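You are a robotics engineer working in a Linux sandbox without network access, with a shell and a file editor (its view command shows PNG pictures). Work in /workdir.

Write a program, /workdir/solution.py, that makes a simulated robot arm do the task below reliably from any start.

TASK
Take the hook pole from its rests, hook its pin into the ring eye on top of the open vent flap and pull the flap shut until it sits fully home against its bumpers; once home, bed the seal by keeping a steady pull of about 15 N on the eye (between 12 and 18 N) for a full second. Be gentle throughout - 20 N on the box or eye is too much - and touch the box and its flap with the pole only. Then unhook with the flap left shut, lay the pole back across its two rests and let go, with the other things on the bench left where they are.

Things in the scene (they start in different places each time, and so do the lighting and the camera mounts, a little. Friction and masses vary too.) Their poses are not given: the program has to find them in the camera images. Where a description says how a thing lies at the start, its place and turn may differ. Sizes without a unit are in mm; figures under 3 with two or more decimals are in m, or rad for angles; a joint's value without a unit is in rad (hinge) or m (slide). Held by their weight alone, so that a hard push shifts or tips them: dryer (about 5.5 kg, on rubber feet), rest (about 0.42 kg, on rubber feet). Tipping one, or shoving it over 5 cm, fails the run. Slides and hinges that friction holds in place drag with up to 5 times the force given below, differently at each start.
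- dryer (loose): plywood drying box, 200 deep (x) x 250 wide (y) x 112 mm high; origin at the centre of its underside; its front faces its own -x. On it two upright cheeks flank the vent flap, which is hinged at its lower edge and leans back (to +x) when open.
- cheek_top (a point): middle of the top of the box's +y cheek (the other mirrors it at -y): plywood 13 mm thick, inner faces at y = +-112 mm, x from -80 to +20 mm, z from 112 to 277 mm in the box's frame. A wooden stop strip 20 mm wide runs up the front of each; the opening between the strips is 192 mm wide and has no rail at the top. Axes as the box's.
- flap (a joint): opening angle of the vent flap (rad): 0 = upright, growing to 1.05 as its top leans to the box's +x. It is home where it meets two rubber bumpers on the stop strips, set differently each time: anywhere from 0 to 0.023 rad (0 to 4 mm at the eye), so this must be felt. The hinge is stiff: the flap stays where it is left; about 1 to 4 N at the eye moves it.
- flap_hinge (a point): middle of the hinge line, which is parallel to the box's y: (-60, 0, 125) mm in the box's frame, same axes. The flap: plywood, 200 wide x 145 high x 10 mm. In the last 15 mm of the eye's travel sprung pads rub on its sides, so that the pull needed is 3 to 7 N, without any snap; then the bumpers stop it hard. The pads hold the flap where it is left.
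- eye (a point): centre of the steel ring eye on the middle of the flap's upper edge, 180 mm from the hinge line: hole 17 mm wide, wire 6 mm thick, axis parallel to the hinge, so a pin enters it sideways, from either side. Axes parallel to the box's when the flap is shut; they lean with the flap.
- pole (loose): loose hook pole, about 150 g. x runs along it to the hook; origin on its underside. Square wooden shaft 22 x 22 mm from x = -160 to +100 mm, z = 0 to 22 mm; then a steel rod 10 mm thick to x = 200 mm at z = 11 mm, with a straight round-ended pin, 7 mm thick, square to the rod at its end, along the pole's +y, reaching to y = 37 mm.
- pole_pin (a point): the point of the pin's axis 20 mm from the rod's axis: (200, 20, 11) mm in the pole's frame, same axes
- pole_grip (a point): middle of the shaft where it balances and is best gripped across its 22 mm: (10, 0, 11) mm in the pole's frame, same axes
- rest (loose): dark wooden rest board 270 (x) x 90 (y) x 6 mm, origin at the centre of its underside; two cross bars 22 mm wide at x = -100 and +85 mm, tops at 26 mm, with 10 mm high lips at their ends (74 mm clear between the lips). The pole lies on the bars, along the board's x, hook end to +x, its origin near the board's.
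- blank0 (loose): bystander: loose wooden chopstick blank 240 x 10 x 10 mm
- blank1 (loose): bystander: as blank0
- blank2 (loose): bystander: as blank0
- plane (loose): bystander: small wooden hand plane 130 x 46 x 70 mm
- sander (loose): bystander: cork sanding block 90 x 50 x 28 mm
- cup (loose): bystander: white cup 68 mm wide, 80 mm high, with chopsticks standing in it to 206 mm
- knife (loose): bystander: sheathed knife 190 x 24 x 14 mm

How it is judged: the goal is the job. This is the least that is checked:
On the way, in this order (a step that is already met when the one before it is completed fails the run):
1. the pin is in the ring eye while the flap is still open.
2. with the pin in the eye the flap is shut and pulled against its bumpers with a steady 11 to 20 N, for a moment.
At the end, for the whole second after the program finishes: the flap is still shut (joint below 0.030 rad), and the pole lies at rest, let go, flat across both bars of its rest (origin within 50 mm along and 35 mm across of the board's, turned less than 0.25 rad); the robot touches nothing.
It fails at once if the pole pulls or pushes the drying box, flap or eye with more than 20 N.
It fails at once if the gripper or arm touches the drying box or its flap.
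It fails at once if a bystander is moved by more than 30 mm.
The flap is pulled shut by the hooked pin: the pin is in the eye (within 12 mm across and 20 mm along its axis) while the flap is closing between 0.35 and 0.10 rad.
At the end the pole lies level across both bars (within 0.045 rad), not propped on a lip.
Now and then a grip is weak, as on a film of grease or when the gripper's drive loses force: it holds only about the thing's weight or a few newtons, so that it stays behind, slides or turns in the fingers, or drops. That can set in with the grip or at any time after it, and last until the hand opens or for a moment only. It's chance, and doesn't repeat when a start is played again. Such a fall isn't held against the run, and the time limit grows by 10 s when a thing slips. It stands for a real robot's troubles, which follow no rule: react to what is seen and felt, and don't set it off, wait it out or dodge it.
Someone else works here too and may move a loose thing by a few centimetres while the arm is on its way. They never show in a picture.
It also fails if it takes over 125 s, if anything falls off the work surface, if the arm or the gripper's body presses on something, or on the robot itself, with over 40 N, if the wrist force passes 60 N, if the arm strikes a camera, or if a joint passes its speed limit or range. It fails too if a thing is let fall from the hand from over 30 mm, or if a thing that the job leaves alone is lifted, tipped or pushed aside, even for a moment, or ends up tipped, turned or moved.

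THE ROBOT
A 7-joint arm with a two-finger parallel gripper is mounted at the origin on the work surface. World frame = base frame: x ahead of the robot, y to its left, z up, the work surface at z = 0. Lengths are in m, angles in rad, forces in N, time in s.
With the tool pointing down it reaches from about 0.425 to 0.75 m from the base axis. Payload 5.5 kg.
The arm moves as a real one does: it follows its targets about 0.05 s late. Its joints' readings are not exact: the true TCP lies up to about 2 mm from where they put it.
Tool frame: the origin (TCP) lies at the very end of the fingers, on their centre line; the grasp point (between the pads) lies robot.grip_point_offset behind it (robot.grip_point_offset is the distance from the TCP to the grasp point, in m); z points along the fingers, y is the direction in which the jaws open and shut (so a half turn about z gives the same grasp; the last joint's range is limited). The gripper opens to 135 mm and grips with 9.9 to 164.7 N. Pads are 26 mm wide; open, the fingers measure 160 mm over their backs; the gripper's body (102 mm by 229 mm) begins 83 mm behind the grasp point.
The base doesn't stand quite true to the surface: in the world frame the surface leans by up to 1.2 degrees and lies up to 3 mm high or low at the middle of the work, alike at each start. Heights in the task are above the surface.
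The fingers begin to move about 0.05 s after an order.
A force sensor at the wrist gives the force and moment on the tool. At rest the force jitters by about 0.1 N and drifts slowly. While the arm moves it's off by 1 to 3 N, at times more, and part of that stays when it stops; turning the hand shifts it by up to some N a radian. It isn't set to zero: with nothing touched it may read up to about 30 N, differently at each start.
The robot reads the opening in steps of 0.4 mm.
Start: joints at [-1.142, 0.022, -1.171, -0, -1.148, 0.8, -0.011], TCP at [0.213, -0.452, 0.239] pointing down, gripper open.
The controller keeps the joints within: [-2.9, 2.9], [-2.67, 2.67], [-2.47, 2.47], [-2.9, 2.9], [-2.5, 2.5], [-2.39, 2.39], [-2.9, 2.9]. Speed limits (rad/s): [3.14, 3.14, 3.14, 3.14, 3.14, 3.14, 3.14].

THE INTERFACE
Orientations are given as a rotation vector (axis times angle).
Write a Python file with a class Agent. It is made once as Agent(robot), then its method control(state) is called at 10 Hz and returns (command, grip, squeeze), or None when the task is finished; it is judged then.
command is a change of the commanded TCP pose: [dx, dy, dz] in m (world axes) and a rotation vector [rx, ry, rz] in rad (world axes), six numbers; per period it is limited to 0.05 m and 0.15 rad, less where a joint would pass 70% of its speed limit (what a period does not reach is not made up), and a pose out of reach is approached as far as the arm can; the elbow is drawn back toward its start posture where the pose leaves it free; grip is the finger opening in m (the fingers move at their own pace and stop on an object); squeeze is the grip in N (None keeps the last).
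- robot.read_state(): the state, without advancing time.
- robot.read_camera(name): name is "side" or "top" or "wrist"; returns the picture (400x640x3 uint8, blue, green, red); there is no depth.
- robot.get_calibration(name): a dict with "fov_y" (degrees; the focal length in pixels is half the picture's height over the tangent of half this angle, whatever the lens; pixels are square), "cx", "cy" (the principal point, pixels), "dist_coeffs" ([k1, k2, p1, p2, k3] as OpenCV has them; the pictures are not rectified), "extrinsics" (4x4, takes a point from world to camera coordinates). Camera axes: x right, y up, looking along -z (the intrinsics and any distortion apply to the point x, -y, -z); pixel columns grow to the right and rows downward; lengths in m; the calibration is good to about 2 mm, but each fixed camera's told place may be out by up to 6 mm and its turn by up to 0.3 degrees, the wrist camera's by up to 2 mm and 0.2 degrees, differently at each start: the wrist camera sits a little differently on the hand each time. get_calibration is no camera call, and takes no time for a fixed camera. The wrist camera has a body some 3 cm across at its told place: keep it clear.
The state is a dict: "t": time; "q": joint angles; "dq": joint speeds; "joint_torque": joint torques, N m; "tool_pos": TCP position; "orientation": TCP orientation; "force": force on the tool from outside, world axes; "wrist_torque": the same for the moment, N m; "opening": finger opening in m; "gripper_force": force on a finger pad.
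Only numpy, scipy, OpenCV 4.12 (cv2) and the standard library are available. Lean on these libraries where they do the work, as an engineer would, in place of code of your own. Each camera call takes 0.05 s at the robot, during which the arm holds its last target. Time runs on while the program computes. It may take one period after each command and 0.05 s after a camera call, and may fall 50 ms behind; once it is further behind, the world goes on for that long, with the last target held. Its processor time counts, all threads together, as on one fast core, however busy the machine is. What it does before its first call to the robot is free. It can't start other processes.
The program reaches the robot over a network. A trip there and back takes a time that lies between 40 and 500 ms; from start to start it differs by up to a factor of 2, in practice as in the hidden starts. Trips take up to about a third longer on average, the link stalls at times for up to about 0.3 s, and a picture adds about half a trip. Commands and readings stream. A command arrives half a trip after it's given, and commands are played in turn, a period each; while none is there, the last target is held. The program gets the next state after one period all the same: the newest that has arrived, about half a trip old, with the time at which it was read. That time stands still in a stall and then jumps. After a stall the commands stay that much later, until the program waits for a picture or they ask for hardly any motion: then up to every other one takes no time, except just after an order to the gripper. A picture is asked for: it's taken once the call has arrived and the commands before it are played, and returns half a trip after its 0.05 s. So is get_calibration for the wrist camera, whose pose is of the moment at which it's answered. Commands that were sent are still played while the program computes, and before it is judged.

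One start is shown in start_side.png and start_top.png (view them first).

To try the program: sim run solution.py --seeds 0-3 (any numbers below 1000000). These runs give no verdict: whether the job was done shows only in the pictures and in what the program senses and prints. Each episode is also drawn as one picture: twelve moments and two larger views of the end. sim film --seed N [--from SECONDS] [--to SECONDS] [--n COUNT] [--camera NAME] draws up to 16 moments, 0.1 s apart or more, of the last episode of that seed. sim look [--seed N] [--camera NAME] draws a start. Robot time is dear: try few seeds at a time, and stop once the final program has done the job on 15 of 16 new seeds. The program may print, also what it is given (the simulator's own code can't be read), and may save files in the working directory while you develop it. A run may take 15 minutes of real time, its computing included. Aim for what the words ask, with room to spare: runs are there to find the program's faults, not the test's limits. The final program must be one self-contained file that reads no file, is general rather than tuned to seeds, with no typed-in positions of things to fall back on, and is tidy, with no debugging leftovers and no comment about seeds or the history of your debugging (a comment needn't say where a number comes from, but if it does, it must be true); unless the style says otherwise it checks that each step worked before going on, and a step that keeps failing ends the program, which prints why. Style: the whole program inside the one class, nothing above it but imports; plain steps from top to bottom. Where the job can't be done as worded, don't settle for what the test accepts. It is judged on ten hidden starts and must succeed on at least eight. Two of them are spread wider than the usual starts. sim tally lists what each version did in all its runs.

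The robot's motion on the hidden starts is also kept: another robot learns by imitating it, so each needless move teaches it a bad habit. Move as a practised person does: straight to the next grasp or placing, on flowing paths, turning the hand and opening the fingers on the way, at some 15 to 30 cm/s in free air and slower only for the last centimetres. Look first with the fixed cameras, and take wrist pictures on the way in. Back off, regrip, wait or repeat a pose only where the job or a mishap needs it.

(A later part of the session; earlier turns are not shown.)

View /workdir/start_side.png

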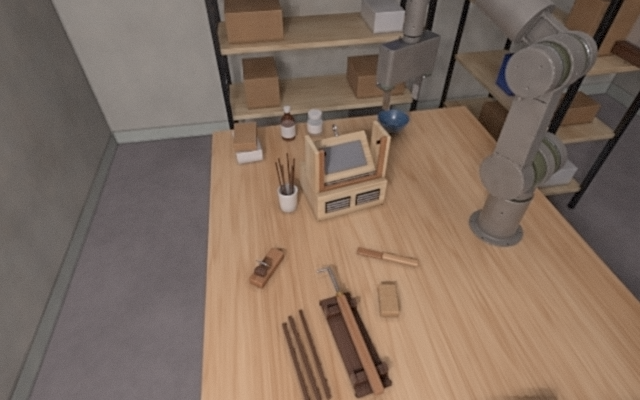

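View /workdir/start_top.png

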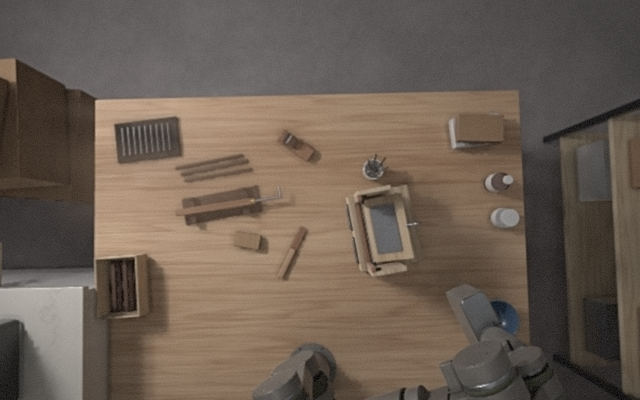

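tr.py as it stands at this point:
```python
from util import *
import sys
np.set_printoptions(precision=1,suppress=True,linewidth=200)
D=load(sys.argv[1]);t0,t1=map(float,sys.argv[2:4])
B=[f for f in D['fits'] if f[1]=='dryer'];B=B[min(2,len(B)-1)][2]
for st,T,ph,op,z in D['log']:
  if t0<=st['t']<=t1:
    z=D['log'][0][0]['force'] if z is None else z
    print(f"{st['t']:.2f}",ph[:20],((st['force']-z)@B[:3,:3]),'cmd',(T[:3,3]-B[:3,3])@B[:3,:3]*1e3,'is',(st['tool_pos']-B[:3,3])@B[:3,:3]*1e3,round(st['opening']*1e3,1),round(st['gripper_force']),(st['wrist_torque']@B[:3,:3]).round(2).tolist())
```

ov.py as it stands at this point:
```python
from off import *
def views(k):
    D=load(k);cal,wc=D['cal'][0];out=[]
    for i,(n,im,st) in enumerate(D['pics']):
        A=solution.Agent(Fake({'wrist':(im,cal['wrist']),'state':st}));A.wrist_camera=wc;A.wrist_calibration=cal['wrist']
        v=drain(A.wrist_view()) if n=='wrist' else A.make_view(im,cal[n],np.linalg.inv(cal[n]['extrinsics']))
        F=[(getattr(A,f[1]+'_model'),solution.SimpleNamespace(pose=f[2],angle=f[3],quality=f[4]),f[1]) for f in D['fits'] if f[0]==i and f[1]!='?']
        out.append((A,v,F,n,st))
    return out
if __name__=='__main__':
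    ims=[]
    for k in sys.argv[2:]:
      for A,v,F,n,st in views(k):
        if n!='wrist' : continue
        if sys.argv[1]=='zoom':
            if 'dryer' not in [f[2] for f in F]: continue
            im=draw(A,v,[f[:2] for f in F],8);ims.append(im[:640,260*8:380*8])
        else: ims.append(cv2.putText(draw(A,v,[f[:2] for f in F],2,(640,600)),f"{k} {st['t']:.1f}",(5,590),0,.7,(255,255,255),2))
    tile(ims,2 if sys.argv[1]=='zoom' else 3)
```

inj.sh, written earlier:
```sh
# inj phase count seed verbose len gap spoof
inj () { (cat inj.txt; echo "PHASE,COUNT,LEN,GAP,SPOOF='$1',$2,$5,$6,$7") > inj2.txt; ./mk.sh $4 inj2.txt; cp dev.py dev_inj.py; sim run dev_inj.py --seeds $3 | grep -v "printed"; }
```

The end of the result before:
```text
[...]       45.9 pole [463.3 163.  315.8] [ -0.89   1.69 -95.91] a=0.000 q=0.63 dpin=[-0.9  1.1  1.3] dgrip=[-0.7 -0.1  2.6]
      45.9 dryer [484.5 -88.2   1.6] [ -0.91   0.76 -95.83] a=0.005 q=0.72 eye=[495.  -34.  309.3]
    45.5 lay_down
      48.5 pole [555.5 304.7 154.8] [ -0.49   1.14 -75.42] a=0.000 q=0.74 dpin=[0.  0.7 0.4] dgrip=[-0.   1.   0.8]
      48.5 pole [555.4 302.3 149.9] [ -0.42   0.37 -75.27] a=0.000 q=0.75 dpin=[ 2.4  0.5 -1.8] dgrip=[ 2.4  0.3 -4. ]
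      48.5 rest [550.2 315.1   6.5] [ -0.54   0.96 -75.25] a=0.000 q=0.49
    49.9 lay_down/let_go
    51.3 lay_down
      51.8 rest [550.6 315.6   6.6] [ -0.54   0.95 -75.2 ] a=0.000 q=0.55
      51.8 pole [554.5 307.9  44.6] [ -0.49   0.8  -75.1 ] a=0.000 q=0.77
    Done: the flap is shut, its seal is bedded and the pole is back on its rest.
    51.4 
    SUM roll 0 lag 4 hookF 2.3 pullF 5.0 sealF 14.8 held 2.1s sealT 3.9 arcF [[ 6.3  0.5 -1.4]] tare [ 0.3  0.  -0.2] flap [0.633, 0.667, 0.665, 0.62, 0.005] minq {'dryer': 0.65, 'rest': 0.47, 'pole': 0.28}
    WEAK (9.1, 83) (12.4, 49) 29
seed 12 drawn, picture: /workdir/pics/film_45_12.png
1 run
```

```bash
cd /workdir && . ./inj.sh; inj hook_eye 16 12 1 3 0.035 0 | grep -v "real\|dpin"; inj hook_eye 19 21 1 3 0.035 0| grep -v "real\|dpin"
```

```text
seed 12: ran (51.88 s, 2.03 s of it while the program computed)
  peaks (forces smoothed over 0.04 s; joint_speed as a share of its limit): {'wrist_N': 35.09, 'joint_speed': 0.3}
    log 33
      0.1 dryer [486.9 -87.2   2. ] [ -0.82   0.75 -95.73] a=0.633 q=0.68 eye=[ 485.7 -138.6  273. ]
      0.1 rest [554.4 318.9   3.9] [  0.55  -0.98 103.95] a=0.000 q=0.68
      0.1 pole [529.8 345.   41.6] [  0.6   -0.95 101.32] a=0.000 q=0.29
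      0.1 pole [515.4 363.7  42. ] [  0.56  -0.97 103.93] a=0.000 q=0.45
      0.1 pole [556.3 325.5  40.9] [ -0.57   0.96 -77.08] a=0.000 q=0.51
      0.1 pole [552.4 319.4  41. ] [ -0.57   0.96 -76.94] a=0.000 q=0.57
    0.1 look_at_pole
      6.3 rest [551.6 315.4   6.1] [ -0.53   0.98 -74.91] a=0.000 q=0.63
      6.3 pole [552.5 320.5  44.1] [ -0.53   0.82 -77.09] a=0.000 q=0.76
    5.8 take_pole
    8.3 hook_eye
    INJECT 9.8
    At 10.5 s: the gripper lost its force.
    10.5 brake
    10.8 lay_down
    At 10.9 s: the pole slipped out of the fingers.
    10.9 find_pole
      14.4 pole [501.2 222.4  26.1] [ -0.9    2.07 -82.52] a=0.000 q=0.52
      14.4 pole [501.1 222.9  25.8] [179.11   3.04 -82.69] a=0.000 q=0.42
      14.4 pole [585.6   0.9   9.7] [  -0.85    5.23 -166.83] a=0.000 q=0.27
      14.4 pole [594.8 -29.7  53.1] [ 179.03   -3.97 -160.79] a=0.000 q=0.25
      14.4 pole [718.8 457.8  66.7] [-179.48    4.72   87.03] a=0.000 q=0.32
    14.4 look_at_pole
      20.1 pole [497.7 216.9  13.4] [ -0.98  -0.66 -82.05] a=0.000 q=0.76
      21.5 pole [497.2 217.8  13.7] [ -1.13  -0.95 -82.06] a=0.000 q=0.78
    21.1 take_pole/feel_down
    At 26.4 s: something lies in the way of the fingers.
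    26.4 look_at_pole
      27.8 pole [496.7 217.2  13.4] [ -1.23  -0.86 -81.97] a=0.000 q=0.76
      29.4 pole [496.9 216.8  11.5] [ -1.08  -0.83 -81.94] a=0.000 q=0.78
    28.9 take_pole/feel_down
    At 31.8 s: something lies in the way of the fingers.
    31.8 look_at_pole
      33.4 pole [497.4 217.8  14.1] [ -1.02  -0.66 -82.01] a=0.000 q=0.76
      34.9 pole [497.2 218.   15.1] [ -1.06  -0.44 -82.09] a=0.000 q=0.79
    34.4 take_pole/feel_down
    At 37.9 s: something lies in the way of the fingers.
    37.9 look_at_pole
      39.4 pole [497.  217.8  14.7] [ -0.99  -0.64 -82.08] a=0.000 q=0.78
      40.9 pole [496.8 217.5  12.7] [ -0.91  -0.98 -82.09] a=0.000 q=0.82
    40.5 take_pole/feel_down
    At 44.0 s: something lies in the way of the fingers.
    44.0 look_at_pole
      45.5 pole [497.4 219.6  20.1] [ -1.09   0.36 -82.1 ] a=0.000 q=0.74
      47.0 pole [497.1 218.1  15.6] [ -1.1   -0.34 -82.12] a=0.000 q=0.80
    46.6 take_pole/feel_down
    At 50.3 s: something lies in the way of the fingers.
    Giving up: that was one mishap too many.
    50.3 
    SUM roll 0 lag 6 hookF 0 pullF 0 sealF 0 held 0.0s sealT 0.0 arcF [] tare  flap [0.633] minq {'rest': 0.63, 'pole': 0.25}
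seed 12 drawn, picture: /workdir/pics/film_46_12.png
1 run
seed 21: ran (83.57 s, 2.62 s of it while the program computed)
  peaks (forces smoothed over 0.04 s; joint_speed as a share of its limit): {'wrist_N': 28.87, 'joint_speed': 0.29}
    log 34
      0.1 dryer [ 446.9 -158.5    0. ] [ -0.61   0.92 -80.88] a=0.748 q=0.56 eye=[ 460.4 -225.1  257.3]
      0.1 rest [586.9 200.6   1.8] [ 0.67 -0.9  96.93] a=0.000 q=0.77
      0.1 pole [612.  239.4  39.1] [ 0.71 -0.89 95.95] a=0.000 q=0.18
      0.1 pole [547.1 252.7  40.1] [ 0.67 -0.9  95.94] a=0.000 q=0.29
      0.1 pole [591.1 201.1  38.7] [ -0.7    0.88 -85.15] a=0.000 q=0.47
      0.1 pole [578.6 191.7  38.7] [ -0.71   0.88 -84.9 ] a=0.000 q=0.46
    0.1 look_at_pole
      6.5 rest [578.9 192.7   4. ] [ -0.66   0.9  -82.35] a=0.000 q=0.73
      6.5 pole [582.5 192.4  42. ] [ -0.65   0.74 -84.38] a=0.000 q=0.78
    5.9 take_pole
    8.4 hook_eye
    INJECT 10.3
    At 11.1 s: the gripper lost its force.
    11.1 brake
    11.4 lay_down
    At 11.5 s: the pole slipped out of the fingers.
    11.5 find_pole
      15.2 pole [419.2 239.6  20.8] [-179.72   -2.94  -48.8 ] a=0.000 q=0.47
      15.2 pole [392.9 -96.7  73.2] [  -0.89    3.65 -171.25] a=0.000 q=0.30
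      15.2 pole [418.2 240.3  19.5] [  0.36  -1.59 -49.19] a=0.000 q=0.45
      15.2 pole [387.5 -98.4  75.4] [ 178.89    3.13 -170.25] a=0.000 q=0.28
      15.2 pole [474.5 -84.8  22.3] [1.14 1.09 8.55] a=0.000 q=0.22
    15.2 look_at_pole
      21.4 pole [431.2 222.5  13.5] [-179.53    5.38  -51.05] a=0.000 q=0.77
      23.0 pole [425.3 232.9  44.7] [179.08   9.76 -51.47] a=0.000 q=0.83
    22.5 take_pole/feel_down
    27.4 take_pole
    29.4 take_pole/let_go
    At 30.9 s: the fingers did not close firmly on the shaft.
    30.9 look_at_pole
      32.3 pole [426.2 230.1  29.8] [178.82   7.47 -51.4 ] a=0.000 q=0.80
      34.0 pole [426.3 230.4  31.3] [178.45   7.61 -51.38] a=0.000 q=0.84
    33.5 take_pole/feel_down
    38.2 take_pole
    38.8 hook_eye
      42.2 dryer [ 447.3 -164.    -1. ] [ -0.78   1.02 -81.17] a=0.765 q=0.60 eye=[ 461.5 -233.3  254. ]
      44.0 dryer [ 446.7 -163.2   -0. ] [ -0.81   1.06 -81.22] a=0.767 q=0.61 eye=[ 461.1 -232.9  254.7]
    At 45.3 s: the move met too much resistance.
    45.3 back_out
      45.9 dryer [ 446.7 -162.1    0.1] [ -0.88   1.11 -81.24] a=0.758 q=0.63 eye=[ 461.2 -230.7  256. ]
    48.0 lay_down
      50.7 rest [578.5 192.1   4.1] [ -0.66   0.9  -82.53] a=0.000 q=0.66
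    52.1 lay_down/let_go
    53.5 lay_down
      54.1 rest [578.3 192.7   4.2] [ -0.67   0.9  -82.46] a=0.000 q=0.64
      54.1 pole [577.5 185.7  40.9] [179.37   0.94 -82.14] a=0.000 q=0.71
    53.6 take_pole
    56.0 hook_eye
    At 59.2 s: the pole moved in the fingers.
    58.7 lay_down
      62.1 rest [578.3 192.5   4.2] [ -0.66   0.9  -82.27] a=0.000 q=0.62
    63.4 lay_down/let_go
    64.8 lay_down
      65.5 rest [578.4 192.6   4.3] [ -0.66   0.9  -82.45] a=0.000 q=0.65
      65.5 pole [577.5 189.5  41.5] [179.38   0.9  -81.63] a=0.000 q=0.69
    64.9 take_pole
    67.2 hook_eye
    At 70.6 s: the pole moved in the fingers.
    70.0 lay_down
      73.4 rest [578.1 192.5   4.3] [ -0.65   0.9  -82.19] a=0.000 q=0.63
    74.7 lay_down/let_go
    76.2 lay_down
      76.8 rest [578.3 192.6   4.4] [ -0.66   0.89 -82.4 ] a=0.000 q=0.65
      76.8 pole [577.8 190.1  41.5] [179.38   0.91 -81.47] a=0.000 q=0.69
    76.3 take_pole
    78.7 hook_eye
    At 82.0 s: the pole moved in the fingers.
    Giving up: that was one mishap too many.
    81.5 
    SUM roll 0 lag 5 hookF 12.9 pullF 0 sealF 0 held 0.0s sealT 0.0 arcF [] tare [0.3 0.1 0.6] flap [0.748, 0.765, 0.767, 0.758] minq {'dryer': 0.6, 'rest': 0.62, 'pole': 0.22}
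seed 21 drawn, picture: /workdir/pics/film_47_21.png
1 run
```

```bash
cd /workdir && python3 tr.py 33 22 26.6; python3 ov.py all 33; cp z.png a.png; python3 ov.py all 34; cp z.png b.png
```

View /workdir/pics/film_46_12.png

View /workdir/b.png

```text
22.09 take_pole/feel_down [-0.7 -0.1  1.7] cmd [-366.6  -35.7   38.4] is [-366.8  -34.1   64.7] 41.8 0 [-0.35, 0.39, 0.27]
22.18 take_pole/feel_down [ 0.2 -0.5  0.4] cmd [-366.6  -35.7   38.4] is [-365.7  -34.2   57.7] 41.8 0 [-0.35, 0.49, 0.25]
22.29 take_pole/feel_down [ 0.1 -0.2 -1.2] cmd [-366.6  -35.7   38.4] is [-364.3  -34.1   48.8] 41.8 0 [-0.39, 0.51, 0.26]
22.39 take_pole/feel_down [-0.3 -0.1 -0.9] cmd [-366.6  -35.7   38.4] is [-364.3  -33.5   42.9] 41.8 0 [-0.38, 0.53, 0.27]
22.48 take_pole/feel_down [ 0.1  0.4 -0.2] cmd [-366.6  -35.7   38.4] is [-364.4  -33.6   41. ] 41.8 0 [-0.37, 0.49, 0.26]
22.57 take_pole/feel_down [ 0.6 -0.  -0.3] cmd [-366.6  -35.7   38.4] is [-365.   -34.3   39.8] 41.8 0 [-0.39, 0.51, 0.23]
22.68 take_pole/feel_down [0. 0. 0.] cmd [-366.6  -35.7   38.3] is [-365.4  -34.5   39.1] 41.8 0 [-0.39, 0.47, 0.25]
22.79 take_pole/feel_down [ 0.2 -0.2  0.4] cmd [-366.6  -35.7   37.7] is [-365.7  -34.6   38.5] 41.8 0 [-0.37, 0.49, 0.26]
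22.88 take_pole/feel_down [-0.  -0.2  0.6] cmd [-366.6  -35.7   36.7] is [-365.9  -34.5   38.1] 41.8 0 [-0.37, 0.48, 0.26]
22.98 take_pole/feel_down [-0.  -0.2  0.5] cmd [-366.6  -35.7   35.5] is [-365.4  -34.9   37.8] 41.8 0 [-0.35, 0.48, 0.26]
23.07 take_pole/feel_down [ 0.  -0.5  0.7] cmd [-366.6  -35.7   34.3] is [-364.7  -35.4   37.7] 41.8 0 [-0.35, 0.49, 0.25]
23.18 take_pole/feel_down [-0.1 -0.5  0.6] cmd [-366.6  -35.6   33.1] is [-364.6  -35.7   37.2] 41.8 0 [-0.36, 0.48, 0.26]
23.29 take_pole/feel_down [ 0.2 -0.   0.5] cmd [-366.5  -35.6   31.9] is [-365.   -36.    36.2] 41.8 0 [-0.35, 0.5, 0.25]
23.37 take_pole/feel_down [-0.2 -0.2  0.8] cmd [-366.5  -35.6   30.7] is [-365.6  -35.9   35.7] 41.8 0 [-0.35, 0.49, 0.26]
23.49 take_pole/feel_down [ 0.2 -0.3  0.4] cmd [-366.5  -35.6   29.5] is [-366.1  -35.6   34.6] 41.8 0 [-0.36, 0.48, 0.25]
23.57 take_pole/feel_down [-0.1 -0.1  0.4] cmd [-366.5  -35.6   28.3] is [-366.2  -35.5   33.7] 41.8 0 [-0.37, 0.49, 0.26]
23.68 take_pole/feel_down [-0.2 -0.1  0.1] cmd [-366.5  -35.6   27.1] is [-366.5  -35.4   32.6] 41.8 0 [-0.38, 0.46, 0.27]
23.77 take_pole/feel_down [-0.4  0.4 -0.1] cmd [-366.5  -35.5   25.9] is [-366.7  -35.2   31.7] 41.8 0 [-0.4, 0.45, 0.26]
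23.89 take_pole/feel_down [-0.5 -0.   0.2] cmd [-366.4  -35.5   24.7] is [-367.   -35.    30.6] 41.8 0 [-0.39, 0.45, 0.26]
23.99 take_pole/feel_down [-0.3  0.   0. ] cmd [-366.4  -35.5   23.5] is [-367.3  -34.8   29.6] 41.8 0 [-0.39, 0.45, 0.26]
24.08 take_pole/feel_down [-0.4  0.1 -0.1] cmd [-366.4  -35.5   22.3] is [-367.5  -34.7   28.7] 41.8 0 [-0.38, 0.45, 0.26]
24.18 take_pole/feel_down [-0.4  0.   0.2] cmd [-366.4  -35.5   21.1] is [-367.8  -34.5   27.7] 41.8 0 [-0.37, 0.45, 0.26]
24.28 take_pole/feel_down [-0.4 -0.4  0.6] cmd [-366.4  -35.5   19.9] is [-368.   -34.4   26.6] 41.8 0 [-0.37, 0.44, 0.27]
24.38 take_pole/feel_down [-0.1 -0.   0.4] cmd [-366.4  -35.4   18.7] is [-367.4  -34.7   25.1] 41.8 0 [-0.38, 0.48, 0.25]
24.49 take_pole/feel_down [0.1 0.1 0.4] cmd [-366.4  -35.4   17.5] is [-366.9  -35.1   23.2] 41.8 0 [-0.37, 0.49, 0.24]
24.54 take_pole/feel_down [-0.3 -0.1  0.6] cmd [-366.3  -35.4   16.3] is [-366.7  -35.2   22.5] 41.8 0 [-0.37, 0.48, 0.25]
24.68 take_pole/feel_down [-0.2 -0.   0.9] cmd [-366.3  -35.4   15.1] is [-366.4  -35.3   20.6] 41.8 0 [-0.35, 0.48, 0.27]
24.78 take_pole/feel_down [-0.8 -0.1  0.9] cmd [-366.3  -35.4   13.9] is [-366.3  -35.4   19.4] 41.8 0 [-0.36, 0.47, 0.26]
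24.88 take_pole/feel_down [-0.5 -0.   0.8] cmd [-366.3  -35.3   12.7] is [-366.2  -35.5   18.2] 41.8 0 [-0.36, 0.47, 0.26]
24.99 take_pole/feel_down [-0.4  0.1  0.2] cmd [-366.3  -35.3   11.5] is [-366.2  -35.5   16.9] 41.8 0 [-0.37, 0.46, 0.26]
25.08 take_pole/feel_down [-0.2 -0.3  0.3] cmd [-366.3  -35.3   10.3] is [-366.1  -35.5   15.8] 41.8 0 [-0.37, 0.47, 0.26]
25.19 take_pole/feel_down [-0.4 -0.3  0.2] cmd [-366.2  -35.3    9.1] is [-366.   -35.6   14.5] 41.8 0 [-0.36, 0.47, 0.26]
25.28 take_pole/feel_down [-0.1 -0.3  0.1] cmd [-366.2  -35.3    7.9] is [-366.   -35.6   13.4] 41.8 0 [-0.36, 0.47, 0.27]
25.38 take_pole/feel_down [-1.3 -1.1  7.7] cmd [-365.9  -35.6   12.7] is [-365.9  -35.6   12.7] 41.8 4 [-0.04, -0.25, 0.27]
25.48 take_pole/feel_down [-2.8 -2.4 16.4] cmd [-365.9  -35.6   14. ] is [-365.9  -35.6   12.3] 41.8 8 [0.17, -1.09, 0.16]
25.59 take_pole/feel_down [-4.9 -3.7 25.3] cmd [-366.   -35.7   19. ] is [-365.8  -35.6   12. ] 41.8 12 [0.4, -1.88, 0.09]
25.68 take_pole/feel_down [-6.  -4.6 29.4] cmd [-366.2  -35.8   27.7] is [-365.8  -35.6   11.8] 41.8 15 [0.51, -2.22, 0.07]
25.79 take_pole/feel_down [-10.7  -1.8  27.9] cmd [-366.4  -35.9   37.7] is [-365.7  -35.6   11.8] 41.8 14 [1.05, -1.09, 0.73]
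25.87 take_pole/feel_down [-11.6  -1.1  27.6] cmd [-366.6  -35.9   47.7] is [-365.6  -35.7   11.8] 41.8 14 [1.14, -0.87, 0.85]
25.99 take_pole/feel_down [-5.1  3.4  4.8] cmd [-366.8  -36.    56.8] is [-365.3  -36.    12.5] 42.2 3 [0.66, 0.74, 0.98]
26.08 take_pole/feel_down [-0.4  0.2 -2. ] cmd [-366.9  -36.1   63.2] is [-364.1  -37.1   16.5] 41.8 0 [-0.38, 0.58, 0.28]
26.18 take_pole/feel_down [-0.4  0.1  0.9] cmd [-367.   -36.1   65.9] is [-364.8  -38.2   28.5] 41.8 0 [-0.36, 0.47, 0.25]
26.29 take_pole/feel_down [-1.  -0.1  0.9] cmd [-367.   -36.1   66.4] is [-366.2  -38.    42.4] 41.8 0 [-0.38, 0.47, 0.26]
26.38 look_at_pole [-0.3 -0.5  1. ] cmd [-366.5  -36.    67.3] is [-366.2  -36.7   53.3] 41.8 0 [-0.32, 0.43, 0.26]
26.48 look_at_pole [-0.2 -0.2  1.3] cmd [-364.4  -35.5   71.3] is [-366.5  -36.1   61.6] 41.8 0 [-0.34, 0.41, 0.27]
26.59 look_at_pole [-0.1 -0.4  1.4] cmd [-359.5  -34.5   80.4] is [-366.8  -36.1   65.7] 41.8 0 [-0.34, 0.45, 0.26]
```

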